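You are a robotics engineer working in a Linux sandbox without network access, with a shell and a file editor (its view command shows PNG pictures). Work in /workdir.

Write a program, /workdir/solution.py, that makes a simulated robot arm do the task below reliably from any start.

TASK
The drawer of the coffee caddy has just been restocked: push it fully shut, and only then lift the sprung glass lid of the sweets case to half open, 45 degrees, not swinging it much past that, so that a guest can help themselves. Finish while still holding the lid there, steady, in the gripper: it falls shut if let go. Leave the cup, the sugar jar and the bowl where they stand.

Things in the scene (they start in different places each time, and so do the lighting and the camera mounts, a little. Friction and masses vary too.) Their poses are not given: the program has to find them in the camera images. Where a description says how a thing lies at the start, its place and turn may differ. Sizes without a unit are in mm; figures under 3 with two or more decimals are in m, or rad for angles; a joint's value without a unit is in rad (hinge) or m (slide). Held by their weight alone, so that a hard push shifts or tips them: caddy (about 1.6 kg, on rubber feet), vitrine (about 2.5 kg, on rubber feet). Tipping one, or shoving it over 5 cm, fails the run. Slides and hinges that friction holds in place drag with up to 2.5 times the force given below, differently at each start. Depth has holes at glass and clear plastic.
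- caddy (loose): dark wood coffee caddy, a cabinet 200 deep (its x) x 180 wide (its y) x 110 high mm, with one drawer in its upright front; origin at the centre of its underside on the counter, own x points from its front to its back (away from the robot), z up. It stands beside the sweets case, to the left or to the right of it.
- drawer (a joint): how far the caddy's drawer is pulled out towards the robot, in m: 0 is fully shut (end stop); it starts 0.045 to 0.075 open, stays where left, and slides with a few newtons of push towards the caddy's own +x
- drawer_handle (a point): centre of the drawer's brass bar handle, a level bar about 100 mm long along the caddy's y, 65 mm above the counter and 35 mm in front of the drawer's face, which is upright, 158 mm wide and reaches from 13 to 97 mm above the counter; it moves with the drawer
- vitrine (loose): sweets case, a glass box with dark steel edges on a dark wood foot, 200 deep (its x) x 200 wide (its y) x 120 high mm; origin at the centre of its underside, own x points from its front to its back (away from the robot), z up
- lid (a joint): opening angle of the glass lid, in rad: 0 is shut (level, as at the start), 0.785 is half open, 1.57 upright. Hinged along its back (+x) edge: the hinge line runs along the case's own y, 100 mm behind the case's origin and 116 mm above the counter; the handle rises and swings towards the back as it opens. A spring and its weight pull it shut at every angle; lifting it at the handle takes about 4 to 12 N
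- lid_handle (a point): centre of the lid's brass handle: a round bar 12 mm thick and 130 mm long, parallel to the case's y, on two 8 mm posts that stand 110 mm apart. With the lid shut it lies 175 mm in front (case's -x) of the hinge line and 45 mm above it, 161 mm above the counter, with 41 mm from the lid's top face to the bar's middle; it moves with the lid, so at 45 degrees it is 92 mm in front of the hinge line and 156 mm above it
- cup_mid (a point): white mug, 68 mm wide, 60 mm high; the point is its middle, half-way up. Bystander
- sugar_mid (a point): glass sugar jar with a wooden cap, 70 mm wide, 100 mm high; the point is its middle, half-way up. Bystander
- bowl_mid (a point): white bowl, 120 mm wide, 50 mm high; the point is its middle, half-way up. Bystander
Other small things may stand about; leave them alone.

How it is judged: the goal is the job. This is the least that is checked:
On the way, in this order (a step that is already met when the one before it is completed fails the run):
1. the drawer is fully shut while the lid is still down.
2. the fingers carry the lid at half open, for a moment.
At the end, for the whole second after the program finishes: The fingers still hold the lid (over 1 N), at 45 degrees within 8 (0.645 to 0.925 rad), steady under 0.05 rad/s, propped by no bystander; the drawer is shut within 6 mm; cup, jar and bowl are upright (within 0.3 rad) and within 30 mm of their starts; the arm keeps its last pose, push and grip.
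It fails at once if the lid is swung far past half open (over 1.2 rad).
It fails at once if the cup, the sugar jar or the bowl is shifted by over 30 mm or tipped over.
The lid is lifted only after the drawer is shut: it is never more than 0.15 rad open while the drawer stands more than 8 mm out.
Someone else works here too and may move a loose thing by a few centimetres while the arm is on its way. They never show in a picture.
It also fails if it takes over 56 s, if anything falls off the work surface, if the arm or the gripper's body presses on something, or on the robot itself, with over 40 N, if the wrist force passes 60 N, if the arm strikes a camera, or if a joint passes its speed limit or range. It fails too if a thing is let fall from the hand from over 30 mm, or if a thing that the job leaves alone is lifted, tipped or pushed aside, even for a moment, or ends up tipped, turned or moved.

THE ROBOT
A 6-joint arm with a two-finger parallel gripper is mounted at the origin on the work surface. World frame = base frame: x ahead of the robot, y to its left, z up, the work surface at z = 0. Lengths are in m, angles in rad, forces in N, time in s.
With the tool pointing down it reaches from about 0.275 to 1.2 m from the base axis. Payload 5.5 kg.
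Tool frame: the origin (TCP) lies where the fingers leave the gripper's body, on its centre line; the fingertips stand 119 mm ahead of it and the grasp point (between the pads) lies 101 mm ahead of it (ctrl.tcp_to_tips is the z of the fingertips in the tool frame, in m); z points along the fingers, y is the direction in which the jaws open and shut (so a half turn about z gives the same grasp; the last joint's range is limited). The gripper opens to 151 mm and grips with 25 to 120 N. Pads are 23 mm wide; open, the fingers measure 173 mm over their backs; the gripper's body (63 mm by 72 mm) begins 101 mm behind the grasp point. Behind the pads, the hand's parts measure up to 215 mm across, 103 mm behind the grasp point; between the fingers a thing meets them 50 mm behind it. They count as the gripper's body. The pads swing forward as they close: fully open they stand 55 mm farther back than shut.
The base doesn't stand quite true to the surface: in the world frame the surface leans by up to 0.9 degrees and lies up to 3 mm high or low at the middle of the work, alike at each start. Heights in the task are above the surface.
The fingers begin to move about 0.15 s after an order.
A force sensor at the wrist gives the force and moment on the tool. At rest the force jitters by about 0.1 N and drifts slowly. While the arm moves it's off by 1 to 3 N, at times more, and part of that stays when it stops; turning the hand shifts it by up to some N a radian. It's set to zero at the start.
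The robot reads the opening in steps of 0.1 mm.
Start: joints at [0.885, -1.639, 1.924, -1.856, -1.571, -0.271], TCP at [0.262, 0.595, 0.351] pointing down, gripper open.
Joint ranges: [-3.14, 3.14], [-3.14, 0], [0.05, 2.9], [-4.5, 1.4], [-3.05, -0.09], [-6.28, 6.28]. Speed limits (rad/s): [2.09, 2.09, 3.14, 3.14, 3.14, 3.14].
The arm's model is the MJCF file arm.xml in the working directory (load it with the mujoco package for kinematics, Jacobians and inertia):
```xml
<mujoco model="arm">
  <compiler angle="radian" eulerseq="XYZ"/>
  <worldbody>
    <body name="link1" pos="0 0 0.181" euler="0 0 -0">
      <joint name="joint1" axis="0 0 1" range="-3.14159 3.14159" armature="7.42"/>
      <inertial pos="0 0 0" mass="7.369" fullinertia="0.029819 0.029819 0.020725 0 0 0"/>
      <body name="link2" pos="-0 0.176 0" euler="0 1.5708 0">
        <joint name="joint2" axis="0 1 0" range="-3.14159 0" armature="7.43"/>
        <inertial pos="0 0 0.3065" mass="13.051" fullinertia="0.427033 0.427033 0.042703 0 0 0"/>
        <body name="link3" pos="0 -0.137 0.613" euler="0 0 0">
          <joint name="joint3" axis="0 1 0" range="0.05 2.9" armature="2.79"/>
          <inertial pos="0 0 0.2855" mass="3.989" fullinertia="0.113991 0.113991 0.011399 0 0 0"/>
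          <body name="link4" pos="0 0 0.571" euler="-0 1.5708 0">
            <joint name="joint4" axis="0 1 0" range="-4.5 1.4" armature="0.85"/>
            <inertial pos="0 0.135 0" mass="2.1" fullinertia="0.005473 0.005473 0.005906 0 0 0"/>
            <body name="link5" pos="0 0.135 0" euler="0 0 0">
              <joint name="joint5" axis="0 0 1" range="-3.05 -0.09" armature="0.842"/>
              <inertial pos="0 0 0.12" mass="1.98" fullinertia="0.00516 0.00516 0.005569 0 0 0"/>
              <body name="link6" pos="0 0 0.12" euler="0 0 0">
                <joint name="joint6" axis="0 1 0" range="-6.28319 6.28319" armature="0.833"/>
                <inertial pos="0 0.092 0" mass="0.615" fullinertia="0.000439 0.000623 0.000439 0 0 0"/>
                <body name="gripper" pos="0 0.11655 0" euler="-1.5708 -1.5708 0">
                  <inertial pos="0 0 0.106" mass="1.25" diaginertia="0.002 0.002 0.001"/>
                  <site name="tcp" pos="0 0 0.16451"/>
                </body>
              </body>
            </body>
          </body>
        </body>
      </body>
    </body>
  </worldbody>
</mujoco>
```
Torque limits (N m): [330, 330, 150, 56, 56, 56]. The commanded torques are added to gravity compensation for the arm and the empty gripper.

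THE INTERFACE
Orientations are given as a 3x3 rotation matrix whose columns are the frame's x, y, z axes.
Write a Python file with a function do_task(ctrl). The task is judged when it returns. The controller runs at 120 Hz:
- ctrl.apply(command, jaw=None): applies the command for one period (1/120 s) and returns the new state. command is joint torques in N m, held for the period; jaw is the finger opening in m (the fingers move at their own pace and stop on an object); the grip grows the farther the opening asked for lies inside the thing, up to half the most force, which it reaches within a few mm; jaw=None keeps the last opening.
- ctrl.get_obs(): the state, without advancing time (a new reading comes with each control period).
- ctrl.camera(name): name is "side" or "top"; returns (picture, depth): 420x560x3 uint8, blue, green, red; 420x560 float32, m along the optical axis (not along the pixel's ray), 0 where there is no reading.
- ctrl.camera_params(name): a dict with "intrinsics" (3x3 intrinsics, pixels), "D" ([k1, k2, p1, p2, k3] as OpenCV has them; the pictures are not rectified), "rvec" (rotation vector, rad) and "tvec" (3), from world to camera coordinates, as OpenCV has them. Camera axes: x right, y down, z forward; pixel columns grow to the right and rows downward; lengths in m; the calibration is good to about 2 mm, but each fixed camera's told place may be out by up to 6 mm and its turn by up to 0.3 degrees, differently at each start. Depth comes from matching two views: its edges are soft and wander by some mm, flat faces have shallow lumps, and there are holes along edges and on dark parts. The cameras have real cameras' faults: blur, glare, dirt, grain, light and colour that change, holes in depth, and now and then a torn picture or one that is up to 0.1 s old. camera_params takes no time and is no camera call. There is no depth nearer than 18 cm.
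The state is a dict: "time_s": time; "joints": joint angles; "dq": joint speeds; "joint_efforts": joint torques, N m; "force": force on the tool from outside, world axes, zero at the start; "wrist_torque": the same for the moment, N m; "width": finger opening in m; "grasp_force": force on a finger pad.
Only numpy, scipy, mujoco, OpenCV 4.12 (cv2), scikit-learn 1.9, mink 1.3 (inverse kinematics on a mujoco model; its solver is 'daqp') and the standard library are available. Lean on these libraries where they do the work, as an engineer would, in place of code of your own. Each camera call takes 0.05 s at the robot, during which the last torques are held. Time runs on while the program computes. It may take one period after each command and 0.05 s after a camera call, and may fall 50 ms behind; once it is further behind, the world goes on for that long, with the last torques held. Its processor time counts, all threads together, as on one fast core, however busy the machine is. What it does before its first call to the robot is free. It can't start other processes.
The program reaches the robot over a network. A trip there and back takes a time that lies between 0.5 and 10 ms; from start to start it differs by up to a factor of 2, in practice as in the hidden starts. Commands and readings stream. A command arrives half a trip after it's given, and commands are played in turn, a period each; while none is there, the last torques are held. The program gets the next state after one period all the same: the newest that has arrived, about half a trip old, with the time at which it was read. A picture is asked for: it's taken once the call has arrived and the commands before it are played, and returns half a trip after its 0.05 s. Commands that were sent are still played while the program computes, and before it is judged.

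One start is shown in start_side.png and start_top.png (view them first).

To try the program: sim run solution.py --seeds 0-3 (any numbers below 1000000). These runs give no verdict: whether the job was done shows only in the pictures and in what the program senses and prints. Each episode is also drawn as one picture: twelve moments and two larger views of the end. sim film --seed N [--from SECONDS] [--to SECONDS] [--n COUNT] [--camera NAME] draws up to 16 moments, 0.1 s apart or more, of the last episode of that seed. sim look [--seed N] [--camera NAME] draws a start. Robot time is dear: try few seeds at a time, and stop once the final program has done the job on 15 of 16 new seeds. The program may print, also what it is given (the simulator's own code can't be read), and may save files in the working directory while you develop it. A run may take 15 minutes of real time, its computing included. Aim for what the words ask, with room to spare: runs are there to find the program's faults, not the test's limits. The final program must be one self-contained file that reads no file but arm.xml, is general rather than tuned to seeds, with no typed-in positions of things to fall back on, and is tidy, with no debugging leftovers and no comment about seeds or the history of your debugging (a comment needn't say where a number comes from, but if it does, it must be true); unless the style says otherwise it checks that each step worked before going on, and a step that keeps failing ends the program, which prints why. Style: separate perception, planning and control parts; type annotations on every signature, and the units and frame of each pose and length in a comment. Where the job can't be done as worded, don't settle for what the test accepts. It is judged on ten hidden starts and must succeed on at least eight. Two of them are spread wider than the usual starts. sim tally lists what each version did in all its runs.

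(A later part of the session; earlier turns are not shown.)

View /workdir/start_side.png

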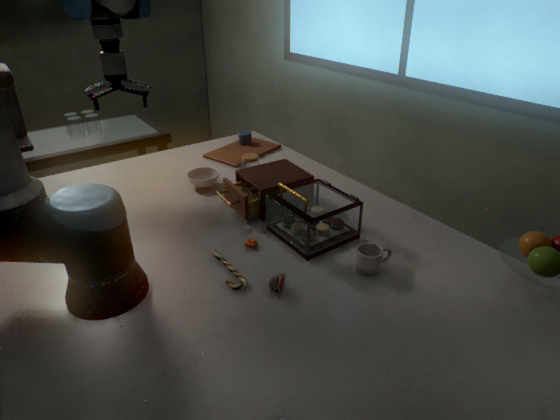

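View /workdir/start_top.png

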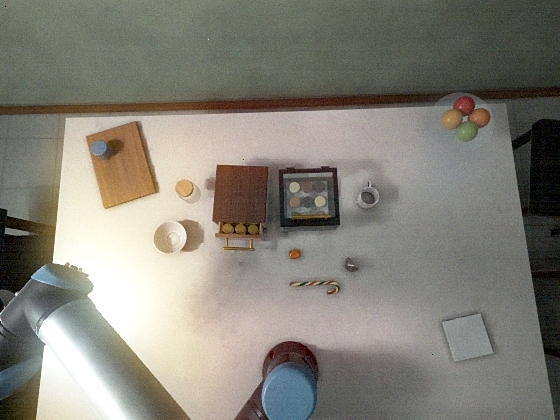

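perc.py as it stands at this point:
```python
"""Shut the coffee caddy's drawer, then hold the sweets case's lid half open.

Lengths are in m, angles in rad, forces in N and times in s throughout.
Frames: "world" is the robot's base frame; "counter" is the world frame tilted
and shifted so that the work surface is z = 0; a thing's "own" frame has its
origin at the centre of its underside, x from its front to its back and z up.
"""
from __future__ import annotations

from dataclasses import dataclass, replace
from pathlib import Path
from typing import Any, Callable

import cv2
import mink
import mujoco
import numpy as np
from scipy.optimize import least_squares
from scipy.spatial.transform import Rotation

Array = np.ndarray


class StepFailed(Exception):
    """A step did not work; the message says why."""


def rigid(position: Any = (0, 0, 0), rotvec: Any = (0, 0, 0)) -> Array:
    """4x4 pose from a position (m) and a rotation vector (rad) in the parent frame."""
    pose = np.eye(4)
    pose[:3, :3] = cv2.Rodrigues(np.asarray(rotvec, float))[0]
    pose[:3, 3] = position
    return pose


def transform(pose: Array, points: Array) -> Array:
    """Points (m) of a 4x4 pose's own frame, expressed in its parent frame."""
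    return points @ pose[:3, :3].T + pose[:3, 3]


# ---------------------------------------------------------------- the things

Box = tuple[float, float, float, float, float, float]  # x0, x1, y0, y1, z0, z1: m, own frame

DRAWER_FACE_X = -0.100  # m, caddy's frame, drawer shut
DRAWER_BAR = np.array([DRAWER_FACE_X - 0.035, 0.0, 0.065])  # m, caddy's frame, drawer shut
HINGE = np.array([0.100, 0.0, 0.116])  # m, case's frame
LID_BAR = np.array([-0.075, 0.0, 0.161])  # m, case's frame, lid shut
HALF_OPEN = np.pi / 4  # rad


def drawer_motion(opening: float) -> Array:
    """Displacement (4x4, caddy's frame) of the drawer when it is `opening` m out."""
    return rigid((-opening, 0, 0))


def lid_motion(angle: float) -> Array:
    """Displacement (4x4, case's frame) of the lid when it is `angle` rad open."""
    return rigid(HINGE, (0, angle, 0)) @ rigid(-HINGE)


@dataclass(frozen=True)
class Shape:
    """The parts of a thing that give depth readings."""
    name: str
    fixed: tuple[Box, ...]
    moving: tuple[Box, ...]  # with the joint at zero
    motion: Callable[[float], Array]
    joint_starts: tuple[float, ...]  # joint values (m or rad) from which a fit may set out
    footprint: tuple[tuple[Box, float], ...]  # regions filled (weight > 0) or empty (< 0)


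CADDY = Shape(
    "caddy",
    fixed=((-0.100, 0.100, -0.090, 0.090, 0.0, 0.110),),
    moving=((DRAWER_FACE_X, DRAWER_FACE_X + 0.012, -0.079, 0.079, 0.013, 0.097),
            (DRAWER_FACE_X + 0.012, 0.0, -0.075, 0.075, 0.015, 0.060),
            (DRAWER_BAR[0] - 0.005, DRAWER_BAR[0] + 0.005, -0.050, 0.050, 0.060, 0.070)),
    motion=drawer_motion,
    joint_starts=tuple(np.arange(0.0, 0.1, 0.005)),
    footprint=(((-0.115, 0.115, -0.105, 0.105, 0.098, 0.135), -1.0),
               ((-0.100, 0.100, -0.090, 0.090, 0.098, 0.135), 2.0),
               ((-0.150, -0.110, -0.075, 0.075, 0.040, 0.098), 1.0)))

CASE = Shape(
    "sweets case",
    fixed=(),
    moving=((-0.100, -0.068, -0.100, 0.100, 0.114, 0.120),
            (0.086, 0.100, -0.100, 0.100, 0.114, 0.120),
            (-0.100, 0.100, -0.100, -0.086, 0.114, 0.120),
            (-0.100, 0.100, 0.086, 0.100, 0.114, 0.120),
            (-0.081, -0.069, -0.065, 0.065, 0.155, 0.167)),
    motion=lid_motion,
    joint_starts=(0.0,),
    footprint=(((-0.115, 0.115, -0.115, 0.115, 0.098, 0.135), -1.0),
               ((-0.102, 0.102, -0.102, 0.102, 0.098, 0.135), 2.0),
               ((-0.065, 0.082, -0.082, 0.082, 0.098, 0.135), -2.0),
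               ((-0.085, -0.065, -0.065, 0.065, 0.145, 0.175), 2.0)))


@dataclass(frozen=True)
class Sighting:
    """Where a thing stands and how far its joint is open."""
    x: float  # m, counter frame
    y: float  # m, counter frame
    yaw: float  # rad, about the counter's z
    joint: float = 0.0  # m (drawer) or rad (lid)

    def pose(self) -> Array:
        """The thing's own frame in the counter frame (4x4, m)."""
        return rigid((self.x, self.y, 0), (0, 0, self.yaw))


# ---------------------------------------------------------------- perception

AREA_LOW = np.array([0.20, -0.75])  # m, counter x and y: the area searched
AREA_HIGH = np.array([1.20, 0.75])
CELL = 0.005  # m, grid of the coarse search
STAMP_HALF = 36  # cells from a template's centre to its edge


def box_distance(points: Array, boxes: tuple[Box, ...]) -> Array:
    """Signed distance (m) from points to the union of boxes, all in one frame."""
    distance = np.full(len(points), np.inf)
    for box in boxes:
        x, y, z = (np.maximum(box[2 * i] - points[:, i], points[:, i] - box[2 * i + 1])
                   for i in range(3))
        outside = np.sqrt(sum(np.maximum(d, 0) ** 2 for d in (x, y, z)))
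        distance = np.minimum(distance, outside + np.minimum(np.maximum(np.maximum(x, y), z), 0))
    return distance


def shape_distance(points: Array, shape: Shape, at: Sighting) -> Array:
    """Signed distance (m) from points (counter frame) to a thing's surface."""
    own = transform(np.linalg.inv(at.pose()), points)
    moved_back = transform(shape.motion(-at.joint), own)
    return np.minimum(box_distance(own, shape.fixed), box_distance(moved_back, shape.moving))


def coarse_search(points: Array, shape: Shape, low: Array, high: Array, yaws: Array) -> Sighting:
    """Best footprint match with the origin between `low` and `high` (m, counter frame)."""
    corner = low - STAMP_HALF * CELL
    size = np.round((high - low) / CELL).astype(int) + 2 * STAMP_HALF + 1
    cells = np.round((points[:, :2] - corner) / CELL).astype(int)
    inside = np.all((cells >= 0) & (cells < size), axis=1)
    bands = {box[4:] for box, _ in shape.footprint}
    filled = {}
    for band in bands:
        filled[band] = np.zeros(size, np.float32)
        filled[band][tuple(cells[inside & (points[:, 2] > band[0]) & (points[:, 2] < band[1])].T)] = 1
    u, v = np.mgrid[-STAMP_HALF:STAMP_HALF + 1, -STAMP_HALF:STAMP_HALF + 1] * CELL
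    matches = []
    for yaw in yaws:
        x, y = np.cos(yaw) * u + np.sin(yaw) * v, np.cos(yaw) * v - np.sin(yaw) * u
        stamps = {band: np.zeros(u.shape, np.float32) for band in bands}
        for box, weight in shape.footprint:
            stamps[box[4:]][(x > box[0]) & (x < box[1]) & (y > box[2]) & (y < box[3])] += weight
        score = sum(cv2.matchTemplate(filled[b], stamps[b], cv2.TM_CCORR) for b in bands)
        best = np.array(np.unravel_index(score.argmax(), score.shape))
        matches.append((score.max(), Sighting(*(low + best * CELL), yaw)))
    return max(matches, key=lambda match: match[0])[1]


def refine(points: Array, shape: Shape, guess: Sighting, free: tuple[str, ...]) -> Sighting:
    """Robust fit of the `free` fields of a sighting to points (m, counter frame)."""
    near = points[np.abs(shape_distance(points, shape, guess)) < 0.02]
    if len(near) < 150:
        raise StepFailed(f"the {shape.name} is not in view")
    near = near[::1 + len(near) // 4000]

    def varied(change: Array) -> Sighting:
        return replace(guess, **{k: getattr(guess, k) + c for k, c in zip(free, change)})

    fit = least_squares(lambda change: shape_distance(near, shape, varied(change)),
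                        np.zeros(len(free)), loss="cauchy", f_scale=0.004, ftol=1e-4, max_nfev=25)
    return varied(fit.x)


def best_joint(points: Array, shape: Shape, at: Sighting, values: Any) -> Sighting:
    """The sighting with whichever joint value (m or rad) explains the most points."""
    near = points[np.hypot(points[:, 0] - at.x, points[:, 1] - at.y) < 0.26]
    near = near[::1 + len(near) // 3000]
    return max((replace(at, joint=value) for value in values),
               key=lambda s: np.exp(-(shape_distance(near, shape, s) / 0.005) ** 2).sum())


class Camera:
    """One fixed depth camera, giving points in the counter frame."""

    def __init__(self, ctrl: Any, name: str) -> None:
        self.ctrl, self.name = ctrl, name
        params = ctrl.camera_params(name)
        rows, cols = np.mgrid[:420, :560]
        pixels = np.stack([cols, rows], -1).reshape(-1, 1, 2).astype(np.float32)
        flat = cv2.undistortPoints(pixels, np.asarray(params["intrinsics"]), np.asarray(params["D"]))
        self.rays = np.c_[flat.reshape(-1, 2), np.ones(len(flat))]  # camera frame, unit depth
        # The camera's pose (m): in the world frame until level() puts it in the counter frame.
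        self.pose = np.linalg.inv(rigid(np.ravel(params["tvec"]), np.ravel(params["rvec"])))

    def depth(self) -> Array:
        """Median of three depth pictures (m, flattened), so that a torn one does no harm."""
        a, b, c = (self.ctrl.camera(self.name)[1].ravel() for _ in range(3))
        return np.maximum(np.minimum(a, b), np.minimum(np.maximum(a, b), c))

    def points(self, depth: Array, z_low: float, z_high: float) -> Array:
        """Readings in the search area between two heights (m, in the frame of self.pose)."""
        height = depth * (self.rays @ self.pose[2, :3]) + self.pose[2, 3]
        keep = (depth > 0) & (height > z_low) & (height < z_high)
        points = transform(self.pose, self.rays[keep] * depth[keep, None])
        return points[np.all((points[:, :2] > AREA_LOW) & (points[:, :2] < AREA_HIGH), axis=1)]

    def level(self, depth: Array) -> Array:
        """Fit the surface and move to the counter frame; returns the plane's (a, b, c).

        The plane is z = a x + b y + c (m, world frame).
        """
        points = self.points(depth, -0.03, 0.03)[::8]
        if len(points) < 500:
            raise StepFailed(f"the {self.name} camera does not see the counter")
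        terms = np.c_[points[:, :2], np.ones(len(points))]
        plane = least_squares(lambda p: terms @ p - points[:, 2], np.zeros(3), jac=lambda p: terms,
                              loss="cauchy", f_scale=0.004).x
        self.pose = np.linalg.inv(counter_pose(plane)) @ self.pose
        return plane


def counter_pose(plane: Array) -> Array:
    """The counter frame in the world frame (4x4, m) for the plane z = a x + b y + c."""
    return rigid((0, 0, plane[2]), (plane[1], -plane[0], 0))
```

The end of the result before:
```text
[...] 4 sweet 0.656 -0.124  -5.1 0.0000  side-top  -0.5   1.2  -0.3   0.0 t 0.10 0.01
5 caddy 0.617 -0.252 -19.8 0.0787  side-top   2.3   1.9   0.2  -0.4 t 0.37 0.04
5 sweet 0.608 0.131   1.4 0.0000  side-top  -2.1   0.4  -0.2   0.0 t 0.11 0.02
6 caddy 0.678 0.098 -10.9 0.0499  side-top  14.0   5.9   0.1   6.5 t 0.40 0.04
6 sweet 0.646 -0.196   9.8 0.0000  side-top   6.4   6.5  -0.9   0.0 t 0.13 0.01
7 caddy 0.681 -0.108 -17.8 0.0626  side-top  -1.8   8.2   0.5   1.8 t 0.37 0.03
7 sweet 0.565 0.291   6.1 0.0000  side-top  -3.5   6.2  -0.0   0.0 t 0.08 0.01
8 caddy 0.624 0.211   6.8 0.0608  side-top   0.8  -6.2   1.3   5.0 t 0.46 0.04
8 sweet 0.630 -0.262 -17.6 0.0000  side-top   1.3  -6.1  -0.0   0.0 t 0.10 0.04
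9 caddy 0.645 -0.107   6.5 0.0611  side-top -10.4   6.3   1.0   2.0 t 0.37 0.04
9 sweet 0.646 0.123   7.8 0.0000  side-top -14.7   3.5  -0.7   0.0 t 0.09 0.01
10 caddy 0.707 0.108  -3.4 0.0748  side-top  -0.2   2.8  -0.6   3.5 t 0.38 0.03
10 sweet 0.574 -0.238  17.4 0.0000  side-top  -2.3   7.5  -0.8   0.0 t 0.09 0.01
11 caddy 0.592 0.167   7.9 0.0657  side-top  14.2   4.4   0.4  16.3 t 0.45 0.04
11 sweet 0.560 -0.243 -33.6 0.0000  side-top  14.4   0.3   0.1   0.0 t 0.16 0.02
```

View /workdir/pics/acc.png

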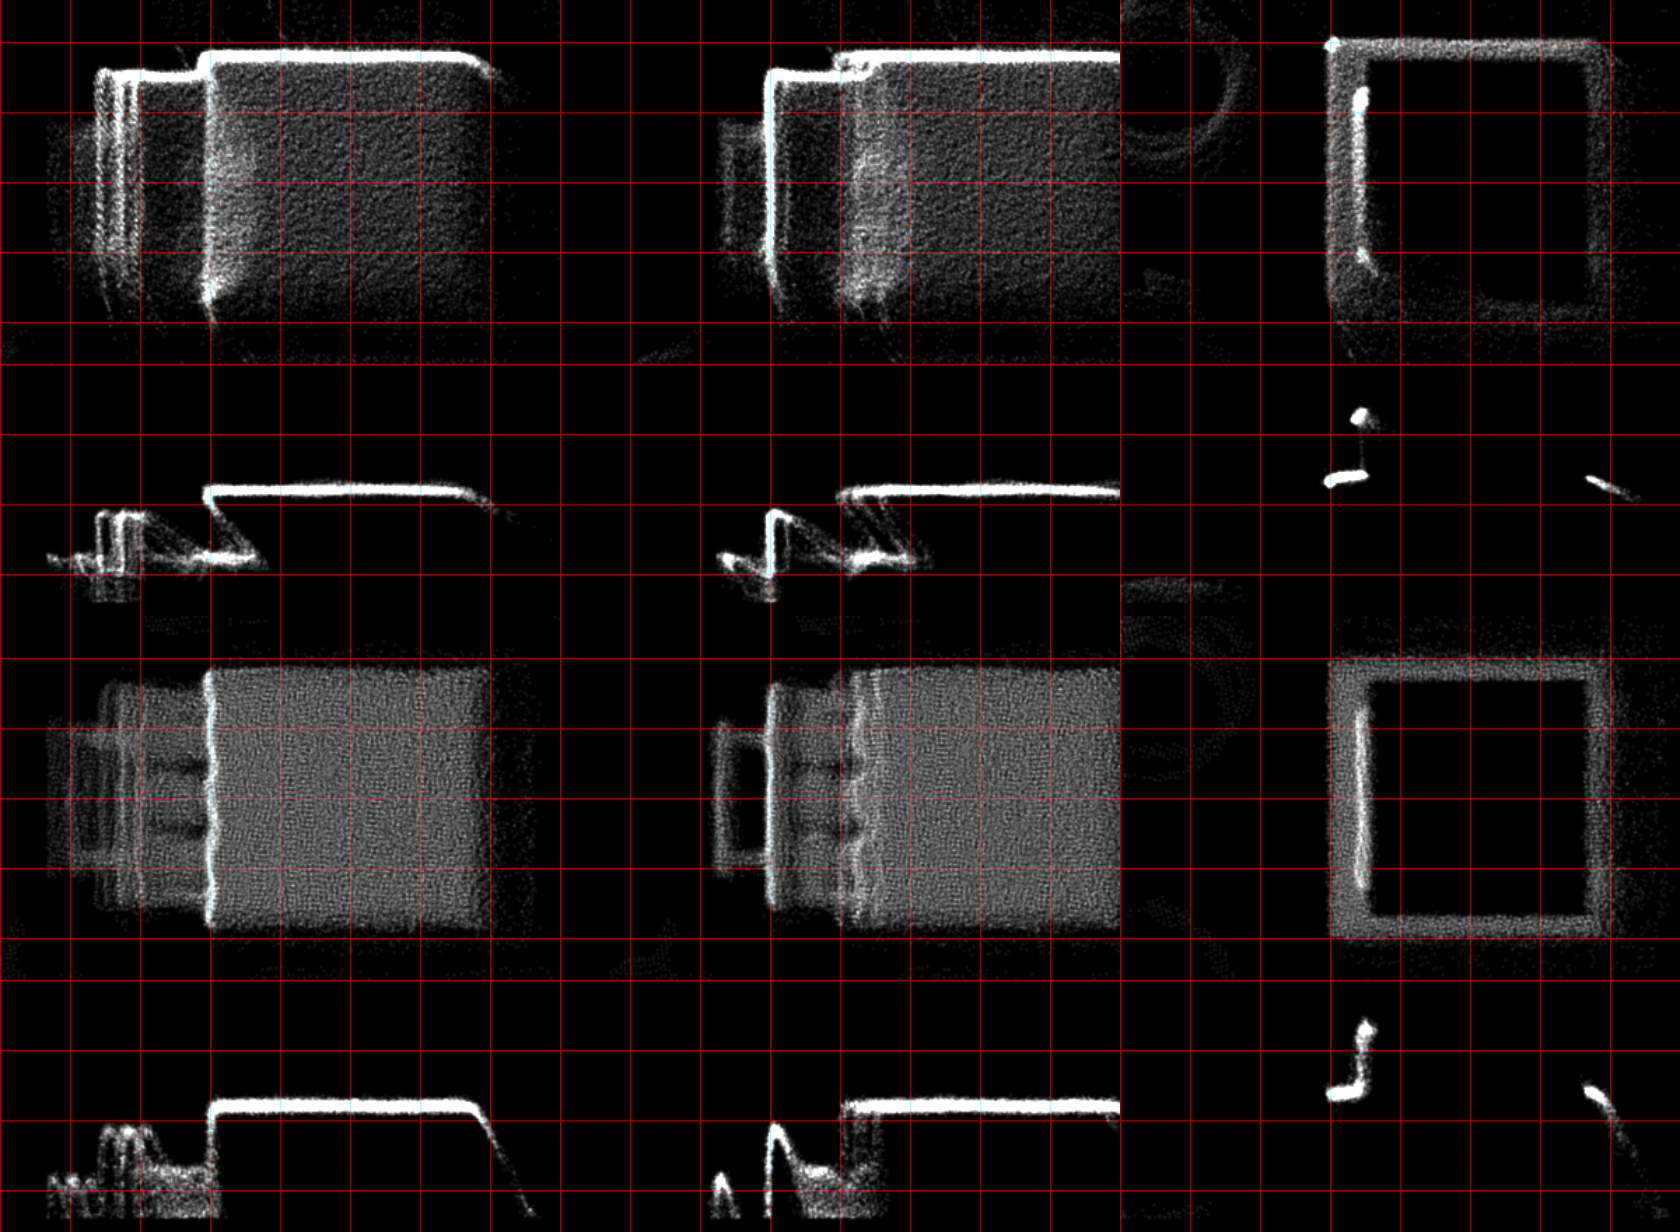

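```bash
cd /workdir; cat > rest.py <<'E'


class Eyes:
    """Finds and follows the caddy and the case in both cameras' depth pictures."""

    TOP_TRUST = 0.6  # the top camera's share where the two calibrations disagree

    def __init__(self, ctrl: Any) -> None:
        self.top, self.side = Camera(ctrl, "top"), Camera(ctrl, "side")
        self.counter = np.eye(4)  # the counter frame in the world frame, m

    def survey(self) -> tuple[Sighting, Sighting]:
        """With the arm out of view: find the counter, caddy and case, and align the cameras."""
        depths = {camera: camera.depth() for camera in (self.top, self.side)}
        self.counter = counter_pose(np.mean([c.level(d) for c, d in depths.items()], axis=0))
        top, side = (c.points(d, *THING_HEIGHTS) for c, d in depths.items())
        found, gaps = [], []
        for shape in (CADDY, CASE):
            rough = coarse_search(top, shape, AREA_LOW, AREA_HIGH, np.radians(np.arange(-72, 73, 6)))
            found.append(fit_thing(top, shape, rough))
            aside = refine(side, shape, refine(side, shape, found[-1], PLACE), PLACE)
            gaps.append([aside.x - found[-1].x, aside.y - found[-1].y, 0.0])
        gap = np.mean(gaps, axis=0)  # m, counter frame
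        shift = (1 - self.TOP_TRUST) * gap
        self.top.pose[:3, 3] += shift
        self.side.pose[:3, 3] += shift - gap
        caddy, case = (replace(s, x=s.x + shift[0], y=s.y + shift[1]) for s in found)
        return caddy, case

    def look(self, hand: Array, width: float) -> Array:
        """Both cameras' points (m, counter frame) less the hand's (4x4, world; opening in m)."""
        depths = {camera: camera.depth() for camera in (self.top, self.side)}
        points = np.vstack([c.points(d, *THING_HEIGHTS) for c, d in depths.items()])
        local = transform(np.linalg.inv(hand) @ self.counter, points)
        half_span = width / 2 + 0.025 + np.clip(-local[:, 2], 0, 0.1)
        return points[(np.abs(local[:, 0]) > 0.028) | (np.abs(local[:, 1]) > half_span)
                      | (local[:, 2] > 0.03)]

    def follow(self, shape: Shape, last: Sighting, hand: Array, width: float) -> Sighting:
        """Find a thing again near where it last stood (hand: 4x4, world; opening in m)."""
        points = self.look(hand, width)
        centre = np.array([last.x, last.y])
        rough = coarse_search(points, shape, centre - 0.08, centre + 0.08,
                              last.yaw + np.radians(np.arange(-20, 21, 4)))
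        return fit_thing(points, shape, rough)

    def lid_angle(self, case: Sighting, hand: Array, width: float) -> float:
        """The lid's angle (rad) as the cameras see it (hand: 4x4, world; opening in m)."""
        points = self.look(hand, width)
        rough = best_joint(points, CASE, case, np.arange(0.0, 1.25, 0.05))
        return refine(points, CASE, rough, ("joint",)).joint


# ---------------------------------------------------------------- planning
# A hand pose is the tool frame moved forward to the grasp point (4x4, m).

TRAVEL_HEIGHT = 0.23  # m above the counter: the fingertips clear the lid's handle
DRAWER_STANDOFF = 0.045  # m from the fingers' centre line to the drawer's bar before the push
DRAWER_TOUCH = 0.0165  # m, the same at contact: half a pad plus half the bar
LID_JAW = 0.070  # m, opening on the way down over the lid's bar


def hand_down(position: Array, jaw_heading: float, near: Array) -> Array:
    """Hand pose pointing down at `position` (m), jaws along `jaw_heading` (rad about z).

    Of the two equal grasps it is the one nearer to the pose `near`; all in one frame.
    """
    jaws = np.array([np.cos(jaw_heading), np.sin(jaw_heading), 0.0])
    if jaws @ near[:3, 1] < 0:
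        jaws = -jaws
    pose = rigid(position)
    pose[:3, :3] = np.c_[np.cross(jaws, [0, 0, -1]), jaws, [0, 0, -1]]
    return pose


def plan_push(caddy: Sighting, near: Array) -> Array:
    """Hand pose (counter frame) in front of the drawer's bar, the fingers side by side."""
    spot = DRAWER_BAR + [-caddy.joint - DRAWER_STANDOFF, 0, 0]
    return hand_down(transform(caddy.pose(), spot), caddy.yaw + np.pi / 2, near)


def plan_grasp(case: Sighting, near: Array) -> Array:
    """Hand pose (counter frame) with the lid's bar between the pads."""
    return hand_down(transform(case.pose(), LID_BAR), case.yaw, near)


def raised(pose: Array, height: float) -> Array:
    """The same pose (4x4) with its z set to `height` (m)."""
    return rigid((0, 0, height - pose[2, 3])) @ pose


def pose_gap(a: Array, b: Array) -> tuple[float, float]:
    """Distance (m) and turn (rad) between two poses (4x4) of one frame."""
    turn = Rotation.from_matrix(b[:3, :3] @ a[:3, :3].T).magnitude()
    return float(np.linalg.norm(b[:3, 3] - a[:3, 3])), float(turn)


def ease(share: float) -> float:
    """Minimum-jerk progress, 0 to 1, after a share of the time."""
    s = min(share, 1.0)
    return s ** 3 * (10 - 15 * s + 6 * s * s)


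def sweep(start: Array, goal: Array) -> Callable[[float], Array]:
    """Path (progress 0 to 1) between two poses (4x4, world) that curves around the base."""
    ends = np.array([[np.hypot(x, y), np.arctan2(y, x), z] for x, y, z in (start[:3, 3], goal[:3, 3])])
    turn = Rotation.from_matrix(goal[:3, :3] @ start[:3, :3].T).as_rotvec()

    def pose_at(progress: float) -> Array:
        radius, bearing, z = ends[0] + progress * (ends[1] - ends[0])
        pose = rigid(rotvec=progress * turn) @ start
        pose[:3, 3] = radius * np.cos(bearing), radius * np.sin(bearing), z
        return pose

    return pose_at


# ---------------------------------------------------------------- control

PERIOD = 1 / 120  # s
TCP_TO_GRASP = rigid((0, 0, 0.101))  # m, tool frame
GRASP_TO_TCP = np.linalg.inv(TCP_TO_GRASP)


class Arm:
    """Tracks hand poses (4x4, m, world frame) with inverse kinematics and a joint servo."""

    KP = np.array([3000.0, 3600.0, 1800.0, 450.0, 380.0, 280.0])  # N m / rad
    KD = np.array([270.0, 320.0, 150.0, 32.0, 28.0, 22.0])  # N m s / rad
    KI = 3.0 * KP  # N m / (rad s)
    TRIM_LIMIT = np.array([25.0, 25.0, 15.0, 6.0, 6.0, 6.0])  # N m
    TORQUE_LIMIT = np.array([330.0, 330.0, 150.0, 56.0, 56.0, 56.0])  # N m

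    def __init__(self, ctrl: Any) -> None:
        self.model = mujoco.MjModel.from_xml_path(str(Path(__file__).with_name("arm.xml")))
        self.model.opt.gravity[:] = 0  # the robot makes up for gravity itself
        self.data = mujoco.MjData(self.model)
        self.task = mink.FrameTask("tcp", "site", position_cost=1.0, orientation_cost=0.5)
        self.limits = [mink.ConfigurationLimit(self.model)]
        self.ctrl = ctrl
        self.state = ctrl.get_obs()
        self.wanted = mink.Configuration(self.model, np.array(self.state["joints"]))
        self.wanted_speed = np.zeros(6)  # rad/s
        self.wanted_accel = np.zeros(6)  # rad/s^2
        self.trim = np.zeros(6)  # N m, the servo's integral part
        self.target = self.hand()  # the last hand pose asked for
        self.jaw = float(self.state["width"])  # m, the opening asked for
        self.force_zero = np.zeros(3)  # N, world axes
        self.force = np.zeros(3)  # N, world axes: on the hand, smoothed, since the last tare

    @property
    def width(self) -> float:
        """The measured finger opening, m."""
        return float(self.state["width"])

    def hand(self) -> Array:
        """The measured hand pose (4x4, m, world frame)."""
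        self.data.qpos[:] = self.state["joints"]
        mujoco.mj_kinematics(self.model, self.data)
        pose = rigid(self.data.site("tcp").xpos)
        pose[:3, :3] = self.data.site("tcp").xmat.reshape(3, 3)
        return pose @ TCP_TO_GRASP

    def step(self, target: Array) -> None:
        """Servo for one period towards a hand pose (4x4, m, world frame)."""
        self.target = target
        self.task.set_target(mink.SE3.from_matrix(target @ GRASP_TO_TCP))
        speed = mink.solve_ik(self.wanted, [self.task], PERIOD, "daqp", 1e-6, limits=self.limits)
        speed /= max(1.0, np.abs(speed).max() / 1.6)
        error = self.wanted.q - self.state["joints"]
        self.wanted.integrate_inplace(speed, PERIOD)
        self.wanted_accel += 0.4 * (np.clip((speed - self.wanted_speed) / PERIOD, -6, 6) - self.wanted_accel)
        self.wanted_speed = speed
        self.data.qpos[:], self.data.qvel[:], self.data.qacc[:] = self.wanted.q, speed, self.wanted_accel
        mujoco.mj_inverse(self.model, self.data)
        self.trim = np.clip(self.trim + self.KI * error * PERIOD, -self.TRIM_LIMIT, self.TRIM_LIMIT)
        torque = (self.data.qfrc_inverse + self.trim + self.KP * error
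                  + self.KD * (speed - self.state["dq"]))
        self.state = self.ctrl.apply(np.clip(torque, -self.TORQUE_LIMIT, self.TORQUE_LIMIT), self.jaw)
        self.force += 0.3 * (self.state["force"] - self.force_zero - self.force)

    def hold(self, duration: float) -> None:
        """Keep the last pose for a while (s)."""
        for _ in range(round(duration / PERIOD)):
            self.step(self.target)

    def tare(self) -> None:
        """Take the present force as zero; the hand must be at rest and free."""
        self.hold(0.1)
        self.force_zero = self.force_zero + self.force
        self.force = np.zeros(3)

    def move(self, goal: Array, speed: float = 0.35, max_force: float = 20.0) -> bool:
        """Go to a hand pose (world) at a mean `speed` (m/s); False if `max_force` (N) stops it."""
        distance, turn = pose_gap(self.target, goal)
        steps = round(max(distance / speed, turn / 0.9, np.sqrt(distance / 0.25), 0.3) / PERIOD)
        path, force_before = sweep(self.target, goal), self.force.copy()
        for i in range(steps):
            self.step(path(ease((i + 1) / steps)))
            if np.linalg.norm(self.force - force_before) > max_force:
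                self.hold(0.1)
                return False
        return True


# ---------------------------------------------------------------- the job

class Job:
    """The steps of the task, each one checked before the next."""

    def __init__(self, ctrl: Any) -> None:
        self.eyes = Eyes(ctrl)
        self.arm = Arm(ctrl)

    def planned_hand(self) -> Array:
        """The last hand pose asked for (4x4, m, counter frame)."""
        return np.linalg.inv(self.eyes.counter) @ self.arm.target

    def go(self, pose: Array) -> None:
        """Move through free space to a hand pose (4x4, m, counter frame)."""
        if not self.arm.move(self.eyes.counter @ pose):
            raise StepFailed("the hand met something on its way")

    def follow(self, shape: Shape, last: Sighting) -> Sighting:
        """Come to rest and look for a thing again."""
        self.arm.hold(0.25)
        return self.eyes.follow(shape, last, self.arm.hand(), self.arm.width)

    def approach(self, shape: Shape, thing: Sighting, plan: Callable[[Sighting, Array], Array],
                 hover_height: float) -> Sighting:
        """Come down on the planned pose from `hover_height` (m), following a thing that moves."""
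        for _ in range(4):
            self.go(raised(plan(thing, self.planned_hand()), hover_height))
            thing = self.follow(shape, thing)
            goal = plan(thing, self.planned_hand())
            distance, turn = pose_gap(self.planned_hand(), raised(goal, hover_height))
            if distance > 0.008 or turn > 0.06:
                continue
            self.arm.tare()
            if self.arm.move(self.eyes.counter @ goal, speed=0.08, max_force=7.0):
                thing = self.follow(shape, thing)
                distance, turn = pose_gap(goal, plan(thing, goal))
                if distance < 0.012 and turn < 0.08:
                    return thing
            self.go(raised(self.planned_hand(), hover_height))
        raise StepFailed(f"the hand could not be placed at the {shape.name}")

    def push_drawer(self, caddy: Sighting) -> bool:
        """Push along the caddy's x; True if the end stop was felt."""
        arm = self.arm
        inward = (self.eyes.counter @ caddy.pose())[:3, 0]  # world axes
        arm.tare()
        start = arm.target
        touch = DRAWER_STANDOFF - DRAWER_TOUCH
        travel, speed, drags, touched = 0.0, 0.0, [], False
        while travel < touch + caddy.joint + 0.012:
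            push = -arm.force @ inward
            if not touched and push > 1.5:
                touched, touch = True, (arm.hand()[:3, 3] - start[:3, 3]) @ inward
            left = touch + caddy.joint - travel
            if touched and left > 0.015:
                drags.append(push)
            if push > (np.median(drags) + 5 if drags and left <= 0.015 else 20):
                return True
            speed += np.clip((0.03 if left > 0.018 else 0.012) - speed, -0.1 * PERIOD, 0.1 * PERIOD)
            travel += speed * PERIOD
            arm.step(rigid(travel * inward) @ start)
        return False

    def shut_drawer(self, caddy: Sighting) -> None:
        self.arm.jaw = 0.0
        self.go(raised(plan_push(caddy, self.planned_hand()), TRAVEL_HEIGHT))
        caddy = self.approach(CADDY, caddy, plan_push, 0.15)
        print(self.push_drawer(caddy))
        self.arm.hold(0.2)
        self.go(rigid(-0.03 * caddy.pose()[:3, 0]) @ self.planned_hand())
        self.go(raised(self.planned_hand(), TRAVEL_HEIGHT))
        caddy = self.follow(CADDY, caddy)

    def grip_lid(self, case: Sighting) -> Sighting:
        arm = self.arm
        arm.jaw = LID_JAW
        case = self.approach(CASE, case, plan_grasp, TRAVEL_HEIGHT)
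        arm.tare()
        for i in range(240):
            arm.jaw = max(0.0, LID_JAW - 0.05 * i * PERIOD)
            jaws = arm.target[:3, 1]
            f = arm.force @ jaws
            v = np.clip(0.004 * (f - np.clip(f, -0.5, 0.5)), -0.04, 0.04)
            arm.step(rigid(v * PERIOD * jaws) @ arm.target)
        return case

    def lift_lid(self, case: Sighting) -> None:
        arm = self.arm
        frame = self.eyes.counter @ case.pose()
        frame[:3, 3] += arm.target[:3, 3] - transform(frame, LID_BAR)
        grip = np.linalg.inv(frame) @ arm.target
        radial = (LID_BAR - HINGE) / np.linalg.norm(LID_BAR - HINGE)
        give = 0.0
        for i in range(540):
            lid = frame @ lid_motion(HALF_OPEN * ease(i / 480))
            f = arm.force @ lid[:3, :3] @ radial
            give += PERIOD * 0.001 * (f - np.clip(f, -2, 2))
            arm.step(lid @ rigid(give * radial) @ grip)
        arm.hold(0.5)
        print(give, self.eyes.lid_angle(case, arm.hand(), arm.width))
        arm.hold(0.5)


def do_task(ctrl: Any) -> None:
    job = Job(ctrl)
    try:
        caddy, case = job.eyes.survey()
        job.shut_drawer(caddy)
        job.lift_lid(job.grip_lid(case))
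    except StepFailed as reason:
        print(f"Stopped: {reason}.")
E
python - <<'E'
s=open('perc.py').read()
s=s.replace("CELL = 0.005 ","THING_HEIGHTS = (0.03, 0.30)  # m above the counter: the readings that are used\nPLACE = (\"x\", \"y\", \"yaw\")\nCELL = 0.005 ")
s=s.replace('''class Camera:''','''def fit_thing(points: Array, shape: Shape, rough: Sighting) -> Sighting:
    """Turn a coarse match into an exact one, from points (m, counter frame)."""
    found = best_joint(points, shape, rough, shape.joint_starts)
    found = refine(points, shape, found, PLACE)
    if len(shape.joint_starts) == 1:
        return refine(points, shape, found, PLACE)
    return refine(points, shape, best_joint(points, shape, found, shape.joint_starts), PLACE + ("joint",))


class Camera:''')
open('solution.py','w').write(s+open('rest.py').read())
E
cat > dev.py <<'E'
import sys,pickle,time,numpy as np,traceback
sys.path.insert(0,'/workdir')
import solution as S
class Proxy:
    def __init__(s,c): s.c=c; s.log=[]; s.pics=[]; s.t=0; s.arm=None; s.ev=[]; s.tcp_to_tips=c.tcp_to_tips
    def get_obs(s): return s.c.get_obs()
    def camera_params(s,n): return s.c.camera_params(n)
    def camera(s,n):
        r=s.c.camera(n); s.pics.append((s.t,n,r)); return r
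    def apply(s,u,jaw=None):
        o=s.c.apply(u,jaw); s.t=o['time_s']; a=s.arm
        s.log.append((o,u,jaw,a.wanted.q,a.target,a.force.copy())); return o
def do_task(ctrl):
    p=Proxy(ctrl)
    oi=S.Arm.__init__
    def init(self,c): oi(self,c); p.arm=self
    S.Arm.__init__=init
    def wrap(cls,name):
        f=getattr(cls,name)
        def g(self,*a,**k):
            t0=p.t; r=f(self,*a,**k)
            def fm(r):
                if isinstance(r,S.Sighting): return '(%.4f %.4f %.1f j=%.4f)'%(r.x,r.y,np.degrees(r.yaw),r.joint)
                if isinstance(r,tuple): return ' '.join(fm(x) for x in r)
                return str(r)
            print('%.1f-%.1f'%(t0,p.t),name,fm(r)); p.ev.append((name,t0,p.t,fm(r),p.arm.hand(),p.arm.width,len(p.pics))); return r
        setattr(cls,name,g)
    for n in('survey','follow','lid_angle'): wrap(S.Eyes,n)
    for n in('push_drawer','grip_lid','lift_lid'): wrap(S.Job,n)
    try: S.do_task(p)
    except Exception: traceback.print_exc(file=sys.stdout)
    pickle.dump(dict(log=p.log,pics=p.pics,ev=p.ev,par={n:ctrl.camera_params(n) for n in('top','side')}),open('/workdir/data/run.pkl','wb'))
E
cat > r.sh <<'E'
for s in "$@"; do sim run dev.py --seeds $s-$s; mv data/run.pkl data/r$s.pkl; done
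E
sh r.sh 0
```

```text
seed 0: stopped at 22.67 s: the program stopped with an error, or used up its computing time (22.67 s, 0.14 s of it while the program computed)
  peaks (forces smoothed over 0.04 s; joint_speed as a share of its limit): {'wrist_N': 9.4, 'joint_speed': 0.66}
  printed:
    Traceback (most recent call last):
      File "/workdir/dev.py", line 32, in do_task
        pickle.dump(dict(log=p.log,pics=p.pics,ev=p.ev,par={n:ctrl.camera_params(n) for n in('top','side')}),open('/workdir/data/run.pkl','wb'))
        ~~~~~~~~~~~^^^^^^^^^^^^^^^^^^^^^^^^^^^^^^^^^^^^^^^^^^^^^^^^^^^^^^^^^^^^^^^^^^^^^^^^^^^^^^^^^^^^^^^^^^^^^^^^^^^^^^^^^^^^^^^^^^^^^^^^^^^^^
    OSError: [Errno 27] File too large
    0.0-0.0 survey (0.6400 0.0600 -9.4 j=0.0744) (0.6082 -0.2433 -9.9 j=0.0000)
    2.8-2.8 follow (0.6418 0.0589 -8.9 j=0.0773)
    4.5-4.5 follow (0.6414 0.0587 -9.0 j=0.0765)
    4.5-9.0 push_drawer True
    True
    10.6-10.6 follow (0.6395 0.0594 -8.9 j=0.0154)
    12.9-12.9 follow (0.6084 -0.2419 -9.7 j=0.0000)
    14.4-14.4 follow (0.6082 -0.2423 -9.6 j=0.0000)
    10.6-16.9 grip_lid (0.6082 -0.2423 -9.6 j=0.0000)
    21.9-21.9 lid_angle 0.7748557255833499
    0.0011582458729870798 0.7748557255833499
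    16.9-22.7 lift_lid None
seed 0 drawn, picture: /workdir/pics/film_13_0.png
1 run
```

View /workdir/pics/film_13_0.png

```bash
cd /workdir; ls -la data/r0.pkl; python -c "import matplotlib; print(matplotlib.__version__)"
```

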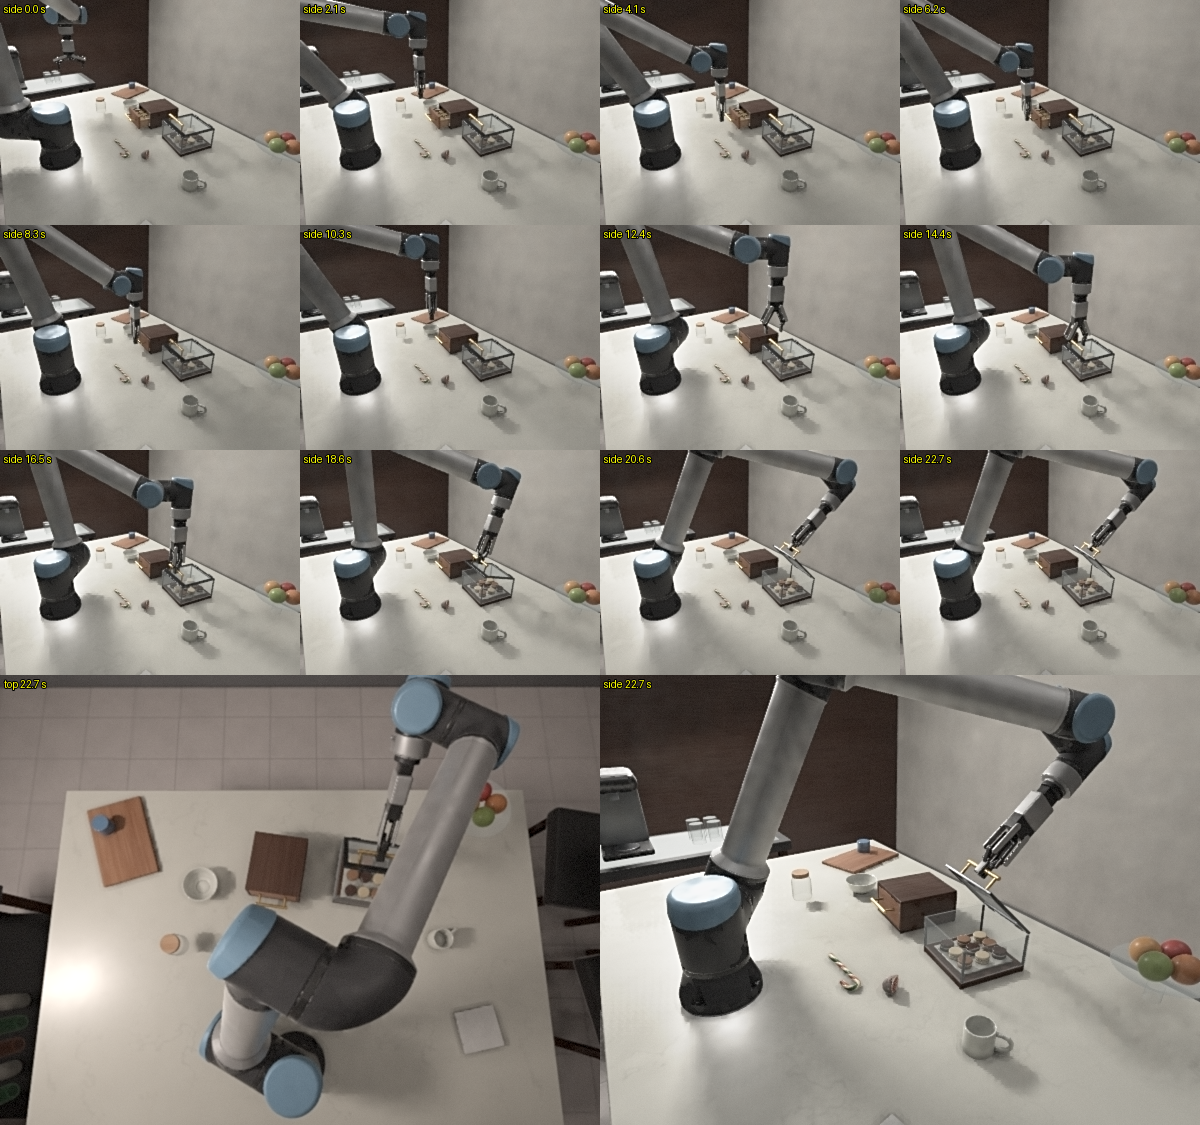

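```text
-rw-r--r-- 1 agent agent 67108864 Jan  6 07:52 data/r0.pkl
Traceback (most recent call last):
  File "<string>", line 1, in <module>
    import matplotlib; print(matplotlib.__version__)
    ^^^^^^^^^^^^^^^^^
ModuleNotFoundError: No module named 'matplotlib'
```

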